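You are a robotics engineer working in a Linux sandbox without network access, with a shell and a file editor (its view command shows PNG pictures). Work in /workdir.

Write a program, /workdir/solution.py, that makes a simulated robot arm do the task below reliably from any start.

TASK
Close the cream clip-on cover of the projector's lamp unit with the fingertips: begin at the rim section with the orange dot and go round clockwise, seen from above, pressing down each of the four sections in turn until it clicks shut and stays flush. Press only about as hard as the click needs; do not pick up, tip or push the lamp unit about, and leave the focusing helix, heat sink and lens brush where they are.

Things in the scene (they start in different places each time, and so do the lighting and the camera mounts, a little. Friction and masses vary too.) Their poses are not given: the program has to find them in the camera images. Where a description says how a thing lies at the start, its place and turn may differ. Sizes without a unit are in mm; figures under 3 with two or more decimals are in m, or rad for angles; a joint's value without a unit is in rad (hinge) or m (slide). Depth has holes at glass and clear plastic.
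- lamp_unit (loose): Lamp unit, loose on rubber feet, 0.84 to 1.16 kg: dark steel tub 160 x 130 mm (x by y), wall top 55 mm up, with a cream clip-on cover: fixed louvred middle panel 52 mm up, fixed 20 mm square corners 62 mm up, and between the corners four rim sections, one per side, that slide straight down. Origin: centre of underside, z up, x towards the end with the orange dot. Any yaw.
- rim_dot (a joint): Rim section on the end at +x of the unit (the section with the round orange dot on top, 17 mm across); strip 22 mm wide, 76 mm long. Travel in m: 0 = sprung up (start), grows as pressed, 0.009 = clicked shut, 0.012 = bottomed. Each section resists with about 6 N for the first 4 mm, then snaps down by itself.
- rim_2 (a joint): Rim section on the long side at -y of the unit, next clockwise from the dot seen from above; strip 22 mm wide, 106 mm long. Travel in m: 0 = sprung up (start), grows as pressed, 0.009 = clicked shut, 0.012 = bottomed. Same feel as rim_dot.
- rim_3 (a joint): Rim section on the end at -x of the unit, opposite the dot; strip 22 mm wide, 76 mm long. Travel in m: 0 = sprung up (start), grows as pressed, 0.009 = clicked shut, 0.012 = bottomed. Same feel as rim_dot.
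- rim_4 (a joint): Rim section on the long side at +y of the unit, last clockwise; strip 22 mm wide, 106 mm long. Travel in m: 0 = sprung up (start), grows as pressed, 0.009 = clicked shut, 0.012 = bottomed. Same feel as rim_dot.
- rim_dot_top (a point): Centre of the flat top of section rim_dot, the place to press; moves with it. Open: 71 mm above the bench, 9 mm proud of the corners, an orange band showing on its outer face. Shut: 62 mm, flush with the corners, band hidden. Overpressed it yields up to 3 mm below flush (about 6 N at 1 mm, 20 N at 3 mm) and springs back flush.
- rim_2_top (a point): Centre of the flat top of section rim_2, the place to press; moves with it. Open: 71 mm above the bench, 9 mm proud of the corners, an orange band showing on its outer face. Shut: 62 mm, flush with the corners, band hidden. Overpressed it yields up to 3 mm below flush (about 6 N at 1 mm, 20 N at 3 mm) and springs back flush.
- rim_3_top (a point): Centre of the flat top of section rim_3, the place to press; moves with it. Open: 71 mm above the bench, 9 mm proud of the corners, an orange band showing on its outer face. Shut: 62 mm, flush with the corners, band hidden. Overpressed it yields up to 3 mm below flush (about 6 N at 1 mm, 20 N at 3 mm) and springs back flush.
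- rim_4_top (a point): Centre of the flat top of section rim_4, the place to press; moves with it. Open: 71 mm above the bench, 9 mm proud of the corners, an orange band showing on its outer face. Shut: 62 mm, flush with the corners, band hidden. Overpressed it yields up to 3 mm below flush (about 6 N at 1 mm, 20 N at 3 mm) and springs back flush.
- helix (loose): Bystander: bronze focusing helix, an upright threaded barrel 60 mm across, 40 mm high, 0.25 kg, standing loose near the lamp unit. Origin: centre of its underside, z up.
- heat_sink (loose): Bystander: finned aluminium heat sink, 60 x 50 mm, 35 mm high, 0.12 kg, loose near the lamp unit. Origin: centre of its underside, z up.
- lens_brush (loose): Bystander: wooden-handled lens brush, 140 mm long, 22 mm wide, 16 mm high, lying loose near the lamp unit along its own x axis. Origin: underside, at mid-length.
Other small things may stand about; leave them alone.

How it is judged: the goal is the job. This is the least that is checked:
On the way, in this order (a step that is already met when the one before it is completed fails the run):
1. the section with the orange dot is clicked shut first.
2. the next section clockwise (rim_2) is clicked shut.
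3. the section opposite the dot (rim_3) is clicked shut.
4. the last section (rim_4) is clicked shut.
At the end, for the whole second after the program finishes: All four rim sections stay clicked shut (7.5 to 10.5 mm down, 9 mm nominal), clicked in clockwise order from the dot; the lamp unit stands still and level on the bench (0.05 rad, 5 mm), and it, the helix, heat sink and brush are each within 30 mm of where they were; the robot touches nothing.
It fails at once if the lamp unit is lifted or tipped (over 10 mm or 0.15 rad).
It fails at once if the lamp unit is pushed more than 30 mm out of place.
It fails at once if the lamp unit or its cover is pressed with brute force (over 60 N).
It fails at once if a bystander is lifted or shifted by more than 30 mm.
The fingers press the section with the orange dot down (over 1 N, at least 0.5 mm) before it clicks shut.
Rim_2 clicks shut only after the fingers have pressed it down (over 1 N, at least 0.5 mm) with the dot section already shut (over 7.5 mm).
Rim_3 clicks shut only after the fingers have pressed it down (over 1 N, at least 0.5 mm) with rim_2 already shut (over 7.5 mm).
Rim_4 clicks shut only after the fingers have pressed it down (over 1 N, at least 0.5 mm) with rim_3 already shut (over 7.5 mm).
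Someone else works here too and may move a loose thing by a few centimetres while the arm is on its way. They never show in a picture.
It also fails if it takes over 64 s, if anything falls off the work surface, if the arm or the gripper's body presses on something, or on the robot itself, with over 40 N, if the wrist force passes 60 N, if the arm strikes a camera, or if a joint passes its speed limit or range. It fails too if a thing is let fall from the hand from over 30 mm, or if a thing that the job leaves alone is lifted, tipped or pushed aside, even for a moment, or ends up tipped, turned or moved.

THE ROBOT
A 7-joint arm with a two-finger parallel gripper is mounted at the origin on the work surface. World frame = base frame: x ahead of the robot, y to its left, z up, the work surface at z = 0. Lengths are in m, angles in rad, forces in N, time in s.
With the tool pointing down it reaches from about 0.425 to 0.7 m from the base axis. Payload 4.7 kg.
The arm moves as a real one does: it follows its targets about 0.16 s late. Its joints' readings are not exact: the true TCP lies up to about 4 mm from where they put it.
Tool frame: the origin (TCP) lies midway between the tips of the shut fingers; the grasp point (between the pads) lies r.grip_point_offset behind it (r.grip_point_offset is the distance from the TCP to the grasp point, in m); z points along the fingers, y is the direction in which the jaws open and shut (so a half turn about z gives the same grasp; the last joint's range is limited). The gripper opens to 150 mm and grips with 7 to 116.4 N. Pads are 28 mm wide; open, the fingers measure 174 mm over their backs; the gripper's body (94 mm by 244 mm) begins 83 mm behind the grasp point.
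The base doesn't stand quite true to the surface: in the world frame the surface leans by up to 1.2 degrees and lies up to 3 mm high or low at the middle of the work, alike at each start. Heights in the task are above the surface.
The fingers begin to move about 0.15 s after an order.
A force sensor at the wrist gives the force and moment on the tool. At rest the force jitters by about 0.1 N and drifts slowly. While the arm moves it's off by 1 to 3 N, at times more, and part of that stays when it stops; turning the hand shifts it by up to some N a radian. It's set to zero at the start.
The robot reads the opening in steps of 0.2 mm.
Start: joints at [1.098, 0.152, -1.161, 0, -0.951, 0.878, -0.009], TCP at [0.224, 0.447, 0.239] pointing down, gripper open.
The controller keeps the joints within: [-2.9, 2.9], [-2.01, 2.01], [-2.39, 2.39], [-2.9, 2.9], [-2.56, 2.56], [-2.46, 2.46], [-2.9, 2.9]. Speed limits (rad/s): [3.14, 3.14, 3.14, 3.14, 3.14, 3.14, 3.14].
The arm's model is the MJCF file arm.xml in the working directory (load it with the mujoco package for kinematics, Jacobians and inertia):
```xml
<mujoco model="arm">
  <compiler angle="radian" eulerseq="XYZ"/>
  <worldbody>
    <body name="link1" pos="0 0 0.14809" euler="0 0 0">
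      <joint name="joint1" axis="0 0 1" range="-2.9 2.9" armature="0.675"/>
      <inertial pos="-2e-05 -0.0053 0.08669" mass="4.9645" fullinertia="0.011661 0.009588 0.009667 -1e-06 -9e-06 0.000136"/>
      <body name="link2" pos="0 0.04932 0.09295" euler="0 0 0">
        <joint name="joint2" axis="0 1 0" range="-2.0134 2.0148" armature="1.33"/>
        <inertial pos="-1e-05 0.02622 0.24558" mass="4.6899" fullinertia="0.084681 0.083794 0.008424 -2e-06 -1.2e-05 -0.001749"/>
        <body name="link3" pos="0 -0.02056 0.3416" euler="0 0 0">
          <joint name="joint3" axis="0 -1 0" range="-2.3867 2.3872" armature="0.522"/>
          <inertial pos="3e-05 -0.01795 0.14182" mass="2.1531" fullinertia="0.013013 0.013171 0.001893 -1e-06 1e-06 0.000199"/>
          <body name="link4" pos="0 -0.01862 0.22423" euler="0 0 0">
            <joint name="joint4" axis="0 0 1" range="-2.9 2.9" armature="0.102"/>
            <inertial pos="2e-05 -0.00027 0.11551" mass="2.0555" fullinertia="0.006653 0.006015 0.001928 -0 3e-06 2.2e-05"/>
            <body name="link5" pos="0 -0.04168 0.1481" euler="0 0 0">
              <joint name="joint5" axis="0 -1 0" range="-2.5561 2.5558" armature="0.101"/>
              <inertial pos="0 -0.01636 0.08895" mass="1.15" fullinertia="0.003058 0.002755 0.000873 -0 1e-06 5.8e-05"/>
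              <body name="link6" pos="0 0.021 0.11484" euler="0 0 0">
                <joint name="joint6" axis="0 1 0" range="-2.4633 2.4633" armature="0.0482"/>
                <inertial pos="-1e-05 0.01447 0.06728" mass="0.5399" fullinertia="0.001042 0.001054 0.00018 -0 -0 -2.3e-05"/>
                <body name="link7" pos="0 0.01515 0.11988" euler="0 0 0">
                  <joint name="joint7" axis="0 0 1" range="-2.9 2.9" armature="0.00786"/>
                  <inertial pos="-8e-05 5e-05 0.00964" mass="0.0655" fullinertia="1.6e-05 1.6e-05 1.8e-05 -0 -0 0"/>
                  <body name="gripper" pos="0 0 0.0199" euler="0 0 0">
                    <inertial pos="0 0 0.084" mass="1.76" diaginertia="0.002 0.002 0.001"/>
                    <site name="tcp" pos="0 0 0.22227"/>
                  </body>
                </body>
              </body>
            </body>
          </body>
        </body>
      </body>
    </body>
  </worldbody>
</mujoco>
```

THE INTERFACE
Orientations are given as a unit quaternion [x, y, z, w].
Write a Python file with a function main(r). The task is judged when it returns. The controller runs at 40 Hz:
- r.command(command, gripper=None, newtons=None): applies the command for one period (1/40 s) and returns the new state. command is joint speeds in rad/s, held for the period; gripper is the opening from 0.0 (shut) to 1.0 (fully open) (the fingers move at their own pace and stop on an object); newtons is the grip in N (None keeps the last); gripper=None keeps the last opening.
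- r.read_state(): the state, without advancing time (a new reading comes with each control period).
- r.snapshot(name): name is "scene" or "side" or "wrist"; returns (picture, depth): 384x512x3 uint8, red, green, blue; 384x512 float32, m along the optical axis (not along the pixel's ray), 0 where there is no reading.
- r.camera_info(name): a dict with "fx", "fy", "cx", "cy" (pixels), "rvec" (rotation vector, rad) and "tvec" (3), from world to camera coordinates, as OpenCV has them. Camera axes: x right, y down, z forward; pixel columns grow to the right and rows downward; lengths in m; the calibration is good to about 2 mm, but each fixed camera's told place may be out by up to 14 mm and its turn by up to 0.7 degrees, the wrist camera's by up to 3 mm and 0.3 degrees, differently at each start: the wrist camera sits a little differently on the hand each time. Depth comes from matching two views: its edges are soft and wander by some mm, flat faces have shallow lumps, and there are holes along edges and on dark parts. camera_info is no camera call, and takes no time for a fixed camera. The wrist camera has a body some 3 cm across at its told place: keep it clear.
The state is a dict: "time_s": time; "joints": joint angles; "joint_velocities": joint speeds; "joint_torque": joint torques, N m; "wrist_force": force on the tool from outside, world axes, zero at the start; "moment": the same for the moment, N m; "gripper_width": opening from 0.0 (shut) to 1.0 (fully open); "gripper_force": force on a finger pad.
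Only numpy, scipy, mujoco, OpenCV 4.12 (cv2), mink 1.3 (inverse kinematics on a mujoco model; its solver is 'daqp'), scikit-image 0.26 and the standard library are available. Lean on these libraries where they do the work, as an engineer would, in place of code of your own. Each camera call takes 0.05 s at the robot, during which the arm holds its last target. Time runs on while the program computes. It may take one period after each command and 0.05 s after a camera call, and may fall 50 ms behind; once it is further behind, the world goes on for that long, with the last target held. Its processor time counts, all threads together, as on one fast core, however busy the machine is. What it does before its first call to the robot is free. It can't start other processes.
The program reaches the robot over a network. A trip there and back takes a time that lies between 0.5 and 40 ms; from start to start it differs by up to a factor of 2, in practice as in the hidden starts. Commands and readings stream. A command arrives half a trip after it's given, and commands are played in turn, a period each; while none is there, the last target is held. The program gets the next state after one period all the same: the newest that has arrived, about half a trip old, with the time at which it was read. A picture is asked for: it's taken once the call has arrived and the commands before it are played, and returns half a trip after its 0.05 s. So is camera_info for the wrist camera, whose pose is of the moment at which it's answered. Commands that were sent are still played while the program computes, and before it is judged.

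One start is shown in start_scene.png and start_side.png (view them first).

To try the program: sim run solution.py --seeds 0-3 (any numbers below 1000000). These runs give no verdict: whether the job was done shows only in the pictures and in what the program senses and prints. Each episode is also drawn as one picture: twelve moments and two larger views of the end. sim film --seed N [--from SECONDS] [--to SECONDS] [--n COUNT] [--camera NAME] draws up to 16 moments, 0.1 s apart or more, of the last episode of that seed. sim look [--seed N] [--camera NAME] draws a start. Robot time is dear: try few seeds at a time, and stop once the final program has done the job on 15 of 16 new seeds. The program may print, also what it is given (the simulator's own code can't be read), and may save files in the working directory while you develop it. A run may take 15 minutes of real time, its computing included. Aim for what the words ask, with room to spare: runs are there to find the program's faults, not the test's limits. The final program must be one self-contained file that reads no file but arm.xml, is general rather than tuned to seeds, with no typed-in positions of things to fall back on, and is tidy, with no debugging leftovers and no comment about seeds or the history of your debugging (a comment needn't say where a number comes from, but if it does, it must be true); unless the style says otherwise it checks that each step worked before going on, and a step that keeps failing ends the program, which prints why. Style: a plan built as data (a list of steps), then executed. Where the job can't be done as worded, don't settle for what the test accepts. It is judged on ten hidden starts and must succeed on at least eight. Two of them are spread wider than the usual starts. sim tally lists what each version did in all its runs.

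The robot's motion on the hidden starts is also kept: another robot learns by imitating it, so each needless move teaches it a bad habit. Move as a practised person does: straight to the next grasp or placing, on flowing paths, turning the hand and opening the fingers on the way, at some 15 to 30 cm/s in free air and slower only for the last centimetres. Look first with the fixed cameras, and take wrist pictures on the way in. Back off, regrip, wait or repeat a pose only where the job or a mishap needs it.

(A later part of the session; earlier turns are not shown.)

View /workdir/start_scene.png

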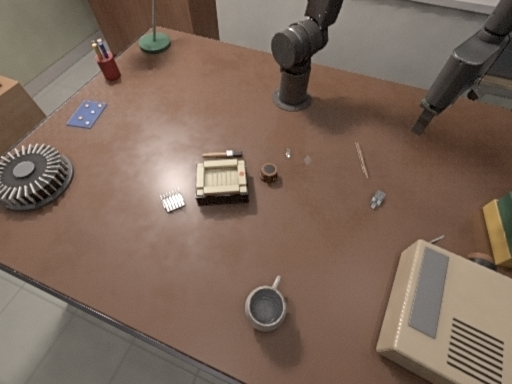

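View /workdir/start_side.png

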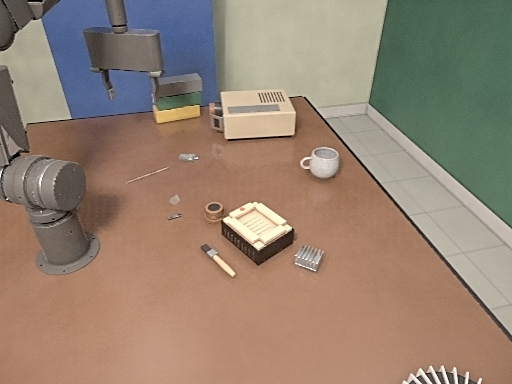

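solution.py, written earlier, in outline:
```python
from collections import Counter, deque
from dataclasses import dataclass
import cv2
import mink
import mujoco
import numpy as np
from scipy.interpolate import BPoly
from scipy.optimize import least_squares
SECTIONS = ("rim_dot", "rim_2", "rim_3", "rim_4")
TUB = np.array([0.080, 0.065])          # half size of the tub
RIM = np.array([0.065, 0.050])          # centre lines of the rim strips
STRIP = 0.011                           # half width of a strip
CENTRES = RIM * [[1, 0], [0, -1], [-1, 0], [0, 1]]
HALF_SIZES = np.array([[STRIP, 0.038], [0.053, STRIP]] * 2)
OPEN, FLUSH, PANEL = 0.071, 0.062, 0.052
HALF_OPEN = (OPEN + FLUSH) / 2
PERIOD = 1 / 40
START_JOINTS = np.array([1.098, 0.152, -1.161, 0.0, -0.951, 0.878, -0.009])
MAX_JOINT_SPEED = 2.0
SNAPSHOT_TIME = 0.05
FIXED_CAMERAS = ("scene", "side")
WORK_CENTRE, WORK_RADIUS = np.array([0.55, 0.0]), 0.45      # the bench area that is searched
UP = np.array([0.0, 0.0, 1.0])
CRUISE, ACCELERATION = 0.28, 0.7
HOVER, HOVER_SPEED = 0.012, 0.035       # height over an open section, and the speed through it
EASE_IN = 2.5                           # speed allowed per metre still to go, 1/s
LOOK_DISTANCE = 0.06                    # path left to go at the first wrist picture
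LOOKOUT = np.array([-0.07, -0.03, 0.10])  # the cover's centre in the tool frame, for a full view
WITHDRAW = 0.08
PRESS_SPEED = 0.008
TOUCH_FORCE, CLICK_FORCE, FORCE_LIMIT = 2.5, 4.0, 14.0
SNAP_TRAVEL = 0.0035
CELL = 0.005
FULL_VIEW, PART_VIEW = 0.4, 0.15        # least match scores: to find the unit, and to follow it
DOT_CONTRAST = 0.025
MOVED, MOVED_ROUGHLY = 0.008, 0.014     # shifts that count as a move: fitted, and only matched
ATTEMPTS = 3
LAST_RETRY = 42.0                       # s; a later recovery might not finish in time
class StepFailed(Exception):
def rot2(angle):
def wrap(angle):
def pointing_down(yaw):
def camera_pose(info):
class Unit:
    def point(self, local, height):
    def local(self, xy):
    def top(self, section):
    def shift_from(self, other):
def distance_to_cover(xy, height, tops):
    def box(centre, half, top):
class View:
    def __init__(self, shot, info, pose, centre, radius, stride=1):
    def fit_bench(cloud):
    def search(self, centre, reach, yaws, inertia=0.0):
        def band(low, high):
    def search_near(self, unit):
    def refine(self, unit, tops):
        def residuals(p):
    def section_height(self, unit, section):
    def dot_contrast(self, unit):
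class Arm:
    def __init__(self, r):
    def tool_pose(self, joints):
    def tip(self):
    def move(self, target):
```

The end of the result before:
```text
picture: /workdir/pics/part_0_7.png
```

```bash
cd /workdir; cat > dev/t4.py <<'E'
import pickle,glob,sys
sys.path.insert(0,'.')
from solution import *
rng=np.random.default_rng(0)
class Fake:
    def __init__(s): s.q=START_JOINTS.copy();s.log=[]
    def read_state(s): return dict(joints=s.q.copy(),time_s=0)
    def command(s,c,**k): s.q+=c*PERIOD;s.log.append((s.q.copy(),c));return s.read_state()
# tracking with displaced priors
res=Counter();errs=[]
A=Arm(Fake())
for f in sorted(glob.glob('dev/r_*.pkl')):
    d=pickle.load(open(f,'rb'));tcp,tool=A.tool_pose(d['S'][0]['a']['joints']);Rc,pc=camera_pose(d['infos']['wrist']);mt=tool.T@Rc,tool.T@(pc-tcp)
    V=View(d['S'][0]['shot'],d['infos']['scene'],camera_pose(d['infos']['scene']),WORK_CENTRE,.55);u0,_=V.search(WORK_CENTRE,WORK_RADIUS,np.linspace(0,np.pi,18,endpoint=False))
    for s in d['S']:
        if s['n']!='wrist':continue
        a,b=s['a'],s['b'];sh=1-.05/(b['time_s']-a['time_s']);tcp,tool=A.tool_pose(a['joints']+sh*(b['joints']-a['joints']))
        V=View(s['shot'],d['infos']['wrist'],(tool@mt[0],tcp+tool@mt[1]),u0.xy,.3,3)
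        u,sc=V.search_near(u0)
        if sc>=PART_VIEW:u0=V.refine(u,[.066]*4)
        for i in range(8):
            an=rng.uniform(0,6.3);p=Unit(u0.xy+rng.uniform(.02,.06)*np.array([np.cos(an),np.sin(an)]),u0.yaw+rng.uniform(-.35,.35),u0.bench)
            g,s2=V.search_near(p)
            if s2<PART_VIEW: res['sliver: '+('wrongly confirmed' if g.shift_from(p)<MOVED_ROUGHLY else 'lost')]+=1
            else:
                e=V.refine(g,[.066]*4).shift_from(u0);errs.append(e);res['ok' if e<.005 else 'bad %.2f %.3f'%(s2,e)]+=1
print(res,np.percentile(errs,[50,95,100]))
# reach sweep
worst=[]
for rad in (.38,.5,.72):
  for az in (-.9,-.4,0,.6):
    for yaw in np.arange(0,6.28,.8):
        F=Fake();J=Job.__new__(Job);J.arm=Arm(F);J.shut=[False]*4;J.unit=Unit(rad*np.array([np.cos(az),np.sin(az)]),yaw,np.zeros(3));J.track=lambda:0.;e=0
        J.approach(0)
        for k in range(4):
            J.reach(k);e=max(e,np.linalg.norm(J.arm.tip()-J.arm.target))
            for i in range(20):J.arm.move(J.arm.target-UP*.00095)
        J.withdraw();Q=np.array([l[0] for l in F.log]);C=np.array([l[1] for l in F.log])
        worst.append([rad,az,e*1e3,abs(C).max(),*abs(Q).max(0)])
W=np.array(worst);np.set_printoptions(suppress=True,precision=2,linewidth=150)
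print(np.array([np.r_[W[i,:2],W[i:i+8,2:].max(0)] for i in range(0,len(W),8)]))
E
OMP_NUM_THREADS=1 python dev/t4.py
```

View /workdir/pics/part_0_7.png

```text
Counter({'ok': 396, 'sliver: lost': 92}) [0.00020642 0.00095114 0.00180395]
[[ 0.38 -0.9   0.    1.44  1.1   0.7   1.99  0.    1.3   0.88  2.63]
 [ 0.38 -0.4   0.    1.06  1.1   0.49  1.99  0.    1.19  0.88  2.1 ]
 [ 0.38  0.    0.    1.03  1.1   0.38  1.99  0.    1.13  0.88  1.71]
 [ 0.38  0.6   0.    2.    1.1   0.34  1.99  0.02  1.09  1.09  1.91]
 [ 0.5  -0.9   0.    1.19  1.1   0.57  1.75  0.    1.24  0.88  2.59]
 [ 0.5  -0.4   0.    0.96  1.1   0.37  1.69  0.    1.12  0.88  2.07]
 [ 0.5   0.    0.    0.92  1.1   0.37  1.7   0.    1.05  0.88  1.68]
 [ 0.5   0.6   0.    2.    1.1   0.37  1.7   0.    1.    0.89  1.88]
 [ 0.72 -0.9   0.01  1.05  1.1   1.12  1.65  0.    1.17  1.49  2.55]
 [ 0.72 -0.4   0.01  1.07  1.1   1.1   1.42  0.    1.05  1.47  2.04]
 [ 0.72  0.    0.01  1.02  1.1   1.12  1.26  0.    0.98  1.49  1.65]
 [ 0.72  0.6   0.01  1.42  1.1   1.11  1.16  0.    0.95  1.49  1.84]]
```

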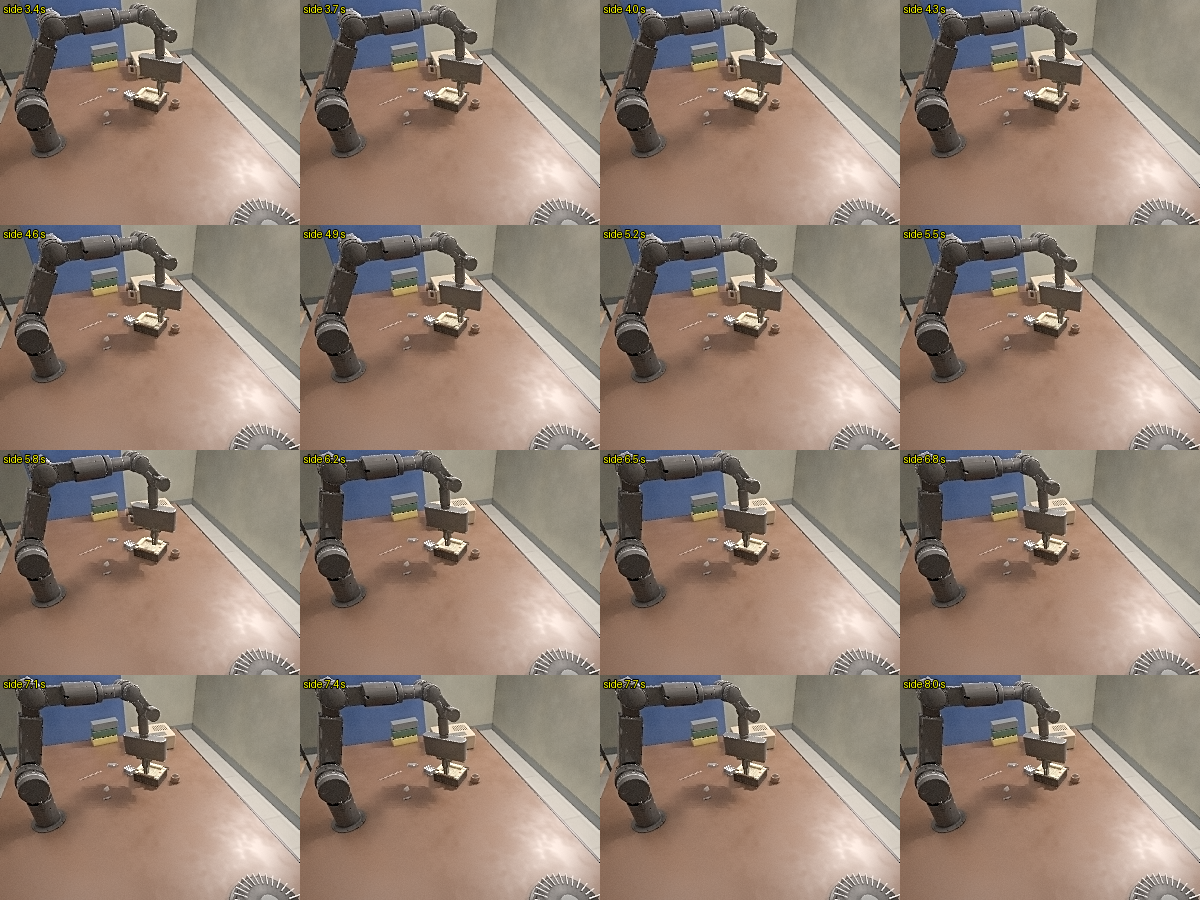

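```bash
cd /workdir; cat > dev/inj.py <<'E'

_ap=Job.approach;_pr=Job.press;_re=Job.reach;_done=set()
def _shift(j,local_tool,dy):
    j.unit=Unit(j.unit.xy+(pointing_down(j.arm.yaw)@[*local_tool,0])[:2],j.unit.yaw+dy,j.unit.bench);print('  INJECT shift',local_tool)
def _once(k):
    if k in _done:return False
    _done.add(k);return True
def ap(j,k):
    _ap(j,k)
    if MODE=='A':_shift(j,[-.04,.015],.25)
def pr(j,k):
    if MODE=='C' and k==1 and _once('miss'):
        j.unit=Unit(j.unit.xy+rot2(j.unit.yaw)@[0,.035],j.unit.yaw,j.unit.bench);print('  INJECT miss')
    if MODE=='C' and k==3 and _once('skip'):j.shut[3]=True;j.arm.velocity*=0;print('  INJECT skip')
    _pr(j,k)
    if MODE=='B' and k<3 and _once(k):_shift(j,[[.025,.02],[-.03,0],[0,-.03]][k],.1)
    if MODE=='C' and k==2 and _once('again'):
        print('  INJECT press a shut one');j.shut[2]=False;_re(j,2);_pr(j,2)
Job.approach=ap;Job.press=pr
E
i=12; for m in A B C; do (cat solution.py dev/wrap.py dev/inj.py; echo "MODE='$m'") > dev$m.py; done
sim run devA.py --seeds 12-13; sim run devB.py --seeds 14; sim run devC.py --seeds 15;  python dev/plot.py 4
```

```text
seed 12: ran (21.39 s, 0.47 s of it while the program computed)
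  peaks (forces smoothed over 0.04 s; joint_speed as a share of its limit): {'wrist_N': 11.02, 'joint_speed': 0.36}
  printed:
      fixed [0.6546 0.0149] 0.541 score 0.87 dot 0.119
      fixed [0.6379 0.0229] 0.546 score 0.61 dot 0.097
      track t=2.95 score 0.29 shift 5.7 [0.6515 0.0171] 0.541 [0, 0, 0, 0] cpu 40
      INJECT shift [-0.04, 0.015]
      track t=3.84 score 0.15 shift None [0.618  0.0436] 0.791 [0, 0, 0, 0] cpu 34
    reach rim_dot failed: the wrist camera has lost the lamp unit
      fixed [0.655  0.0147] 0.537 score 0.66 dot 0.119
      fixed [0.6367 0.0243] 0.588 score 0.60 dot 0.072
      track t=8.03 score 0.63 shift 0.9 [0.6508 0.0158] 0.546 [0, 0, 0, 0] cpu 39
    rim_dot clicked shut at 8.0 N
      track t=11.36 score 0.65 shift 2.2 [0.6504 0.0171] 0.533 [1, 0, 0, 0] cpu 45
    rim_2 clicked shut at 8.1 N
      track t=14.22 score 0.37 shift 2.3 [0.6497 0.0158] 0.517 [1, 1, 0, 0] cpu 55
    rim_3 clicked shut at 8.3 N
      track t=17.05 score 0.12 shift 0.0 [0.6497 0.0158] 0.517 [1, 1, 1, 0] cpu 30
    rim_4 clicked shut at 8.5 N
    cover closed; section heights in mm: 62.2 61.7 62.0 61.6
      offset -0.0017529856067248634 q7 [ 0.09  0.52 -0.96 -0.   -0.78  0.88 -2.03]
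seed 13: ran (16.34 s, 0.19 s of it while the program computed)
  peaks (forces smoothed over 0.04 s; joint_speed as a share of its limit): {'wrist_N': 11.62, 'joint_speed': 0.18}
  printed:
      fixed [0.5442 0.1449] 1.513 score 0.89 dot 0.108
      fixed [0.5398 0.1436] 1.517 score 0.68 dot 0.061
      track t=2.18 score 0.60 shift 6.4 [0.5474 0.1414] 1.52 [0, 0, 0, 0] cpu 46
      INJECT shift [-0.04, 0.015]
      track t=3.05 score 0.25 shift 59.2 [0.5464 0.1412] 1.527 [0, 0, 0, 0] cpu 45
      track t=3.65 score 0.32 shift 1.9 [0.5448 0.1413] 1.533 [0, 0, 0, 0] cpu 53
    rim_dot clicked shut at 8.3 N
      track t=6.78 score 0.12 shift 0.0 [0.5448 0.1413] 1.533 [1, 0, 0, 0] cpu 31
    rim_2 clicked shut at 8.2 N
      track t=9.54 score 0.62 shift 1.5 [0.5446 0.1408] 1.515 [1, 1, 0, 0] cpu 43
    rim_3 clicked shut at 8.4 N
      track t=12.28 score 0.66 shift 2.8 [0.5469 0.1401] 1.521 [1, 1, 1, 0] cpu 46
    rim_4 clicked shut at 8.1 N
    cover closed; section heights in mm: 62.1 61.9 62.3 61.9
      offset -0.0008736101320997308 q7 [ 0.27  0.21 -1.33 -0.   -0.88  0.72  0.32]
seed 12 drawn, picture: /workdir/pics/film_18_12.png
seed 13 drawn, picture: /workdir/pics/film_18_13.png
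2 run
seed 14: ran (18.22 s, 0.32 s of it while the program computed)
  peaks (forces smoothed over 0.04 s; joint_speed as a share of its limit): {'wrist_N': 10.76, 'joint_speed': 0.2}
  printed:
      fixed [ 0.5233 -0.0012] 2.546 score 0.82 dot -0.094
      fixed [ 0.5199 -0.011 ] 2.535 score 0.65 dot -0.108
      track t=2.86 score 0.35 shift 4.4 [ 0.5218 -0.01  ] 5.674 [0, 0, 0, 0] cpu 56
      track t=3.62 score 0.63 shift 3.0 [ 0.523  -0.0124] 5.665 [0, 0, 0, 0] cpu 46
    rim_dot clicked shut at 7.7 N
      INJECT shift [0.025, 0.02]
      track t=6.75 score 0.73 shift 37.0 [ 0.5225 -0.0109] 5.672 [1, 0, 0, 0] cpu 56
      track t=7.36 score 0.69 shift 0.6 [ 0.5222 -0.0113] 5.671 [1, 0, 0, 0] cpu 53
    rim_2 clicked shut at 8.0 N
      INJECT shift [-0.03, 0]
      track t=10.07 score 0.22 shift 37.2 [ 0.5223 -0.0119] 5.666 [1, 1, 0, 0] cpu 56
      track t=10.60 score 0.30 shift 0.9 [ 0.5223 -0.0114] 5.674 [1, 1, 0, 0] cpu 40
    rim_3 clicked shut at 7.5 N
      INJECT shift [0, -0.03]
      track t=13.31 score 0.17 shift 35.9 [ 0.5216 -0.0118] 5.664 [1, 1, 1, 0] cpu 43
      track t=13.87 score 0.14 shift 0.0 [ 0.5216 -0.0118] 5.664 [1, 1, 1, 0] cpu 33
    rim_4 clicked shut at 8.6 N
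    cover closed; section heights in mm: 62.3 59.7 61.9 62.2
      offset -0.000133679671071113 q7 [ 0.04  0.3  -1.23 -0.   -0.85  0.76 -0.93]
seed 14 drawn, picture: /workdir/pics/film_19_14.png
1 run
seed 15: ran (32.89 s, 0.96 s of it while the program computed)
  peaks (forces smoothed over 0.04 s; joint_speed as a share of its limit): {'wrist_N': 14.36, 'joint_speed': 0.23}
  printed:
      fixed [0.6365 0.0988] 2.141 score 0.85 dot -0.119
      fixed [0.6415 0.1065] 2.148 score 0.53 dot -0.083
      track t=2.82 score 0.48 shift 5.5 [0.6375 0.0979] 5.296 [0, 0, 0, 0] cpu 44
      track t=3.54 score 0.55 shift 0.5 [0.6373 0.0978] 5.292 [0, 0, 0, 0] cpu 50
    rim_dot clicked shut at 8.0 N
      track t=6.74 score 0.63 shift 1.0 [0.6377 0.0982] 5.286 [1, 0, 0, 0] cpu 49
      INJECT miss
    press rim_2 failed: the fingers went down without a click
      fixed [0.6364 0.0986] 2.133 score 0.69 dot -0.104
      fixed [0.6411 0.1068] 2.136 score 0.52 dot 0.000
      track t=12.73 score 0.65 shift 1.1 [0.6376 0.098 ] 5.29 [1, 0, 0, 0] cpu 46
    rim_2 clicked shut at 8.1 N
      track t=15.46 score 0.40 shift 2.0 [0.6364 0.0984] 5.274 [1, 1, 0, 0] cpu 47
    rim_3 clicked shut at 8.1 N
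      INJECT press a shut one
      track t=17.73 score 0.37 shift 0.6 [0.636  0.0982] 5.276 [1, 1, 0, 0] cpu 38
    press rim_3 failed: the fingers went down without a click
      fixed [0.6369 0.0977] 2.134 score 0.81 dot -0.101
      fixed [0.6414 0.1063] 2.14 score 0.59 dot 0.000
      track t=24.07 score 0.14 shift 0.0 [0.6365 0.0986] 5.287 [1, 1, 1, 0] cpu 28
      INJECT skip
    inspect failed: rim_4 is not flush
      fixed [0.6401 0.1065] 2.161 score 0.64 dot 0.000
      track t=28.43 score 0.14 shift 0.0 [0.6369 0.098 ] 5.287 [1, 1, 1, 0] cpu 28
    rim_4 clicked shut at 8.0 N
    cover closed; section heights in mm: 62.1 61.0 61.7 62.5
      offset -0.0015716854179910478 q7 [ 0.17  0.72 -0.69 -0.   -0.69  1.04 -0.4 ]
seed 15 drawn, picture: /workdir/pics/film_20_15.png
1 run
dev/r_1799220279491695893.pkl turn -67.0 maxacc 0.14
dev/r_1799220291163548534.pkl turn 57.0 maxacc 0.18
dev/r_1799220329816123919.pkl turn -8.0 maxacc 0.17
dev/r_1799220405941159866.pkl turn -31.0 maxacc 0.91
```

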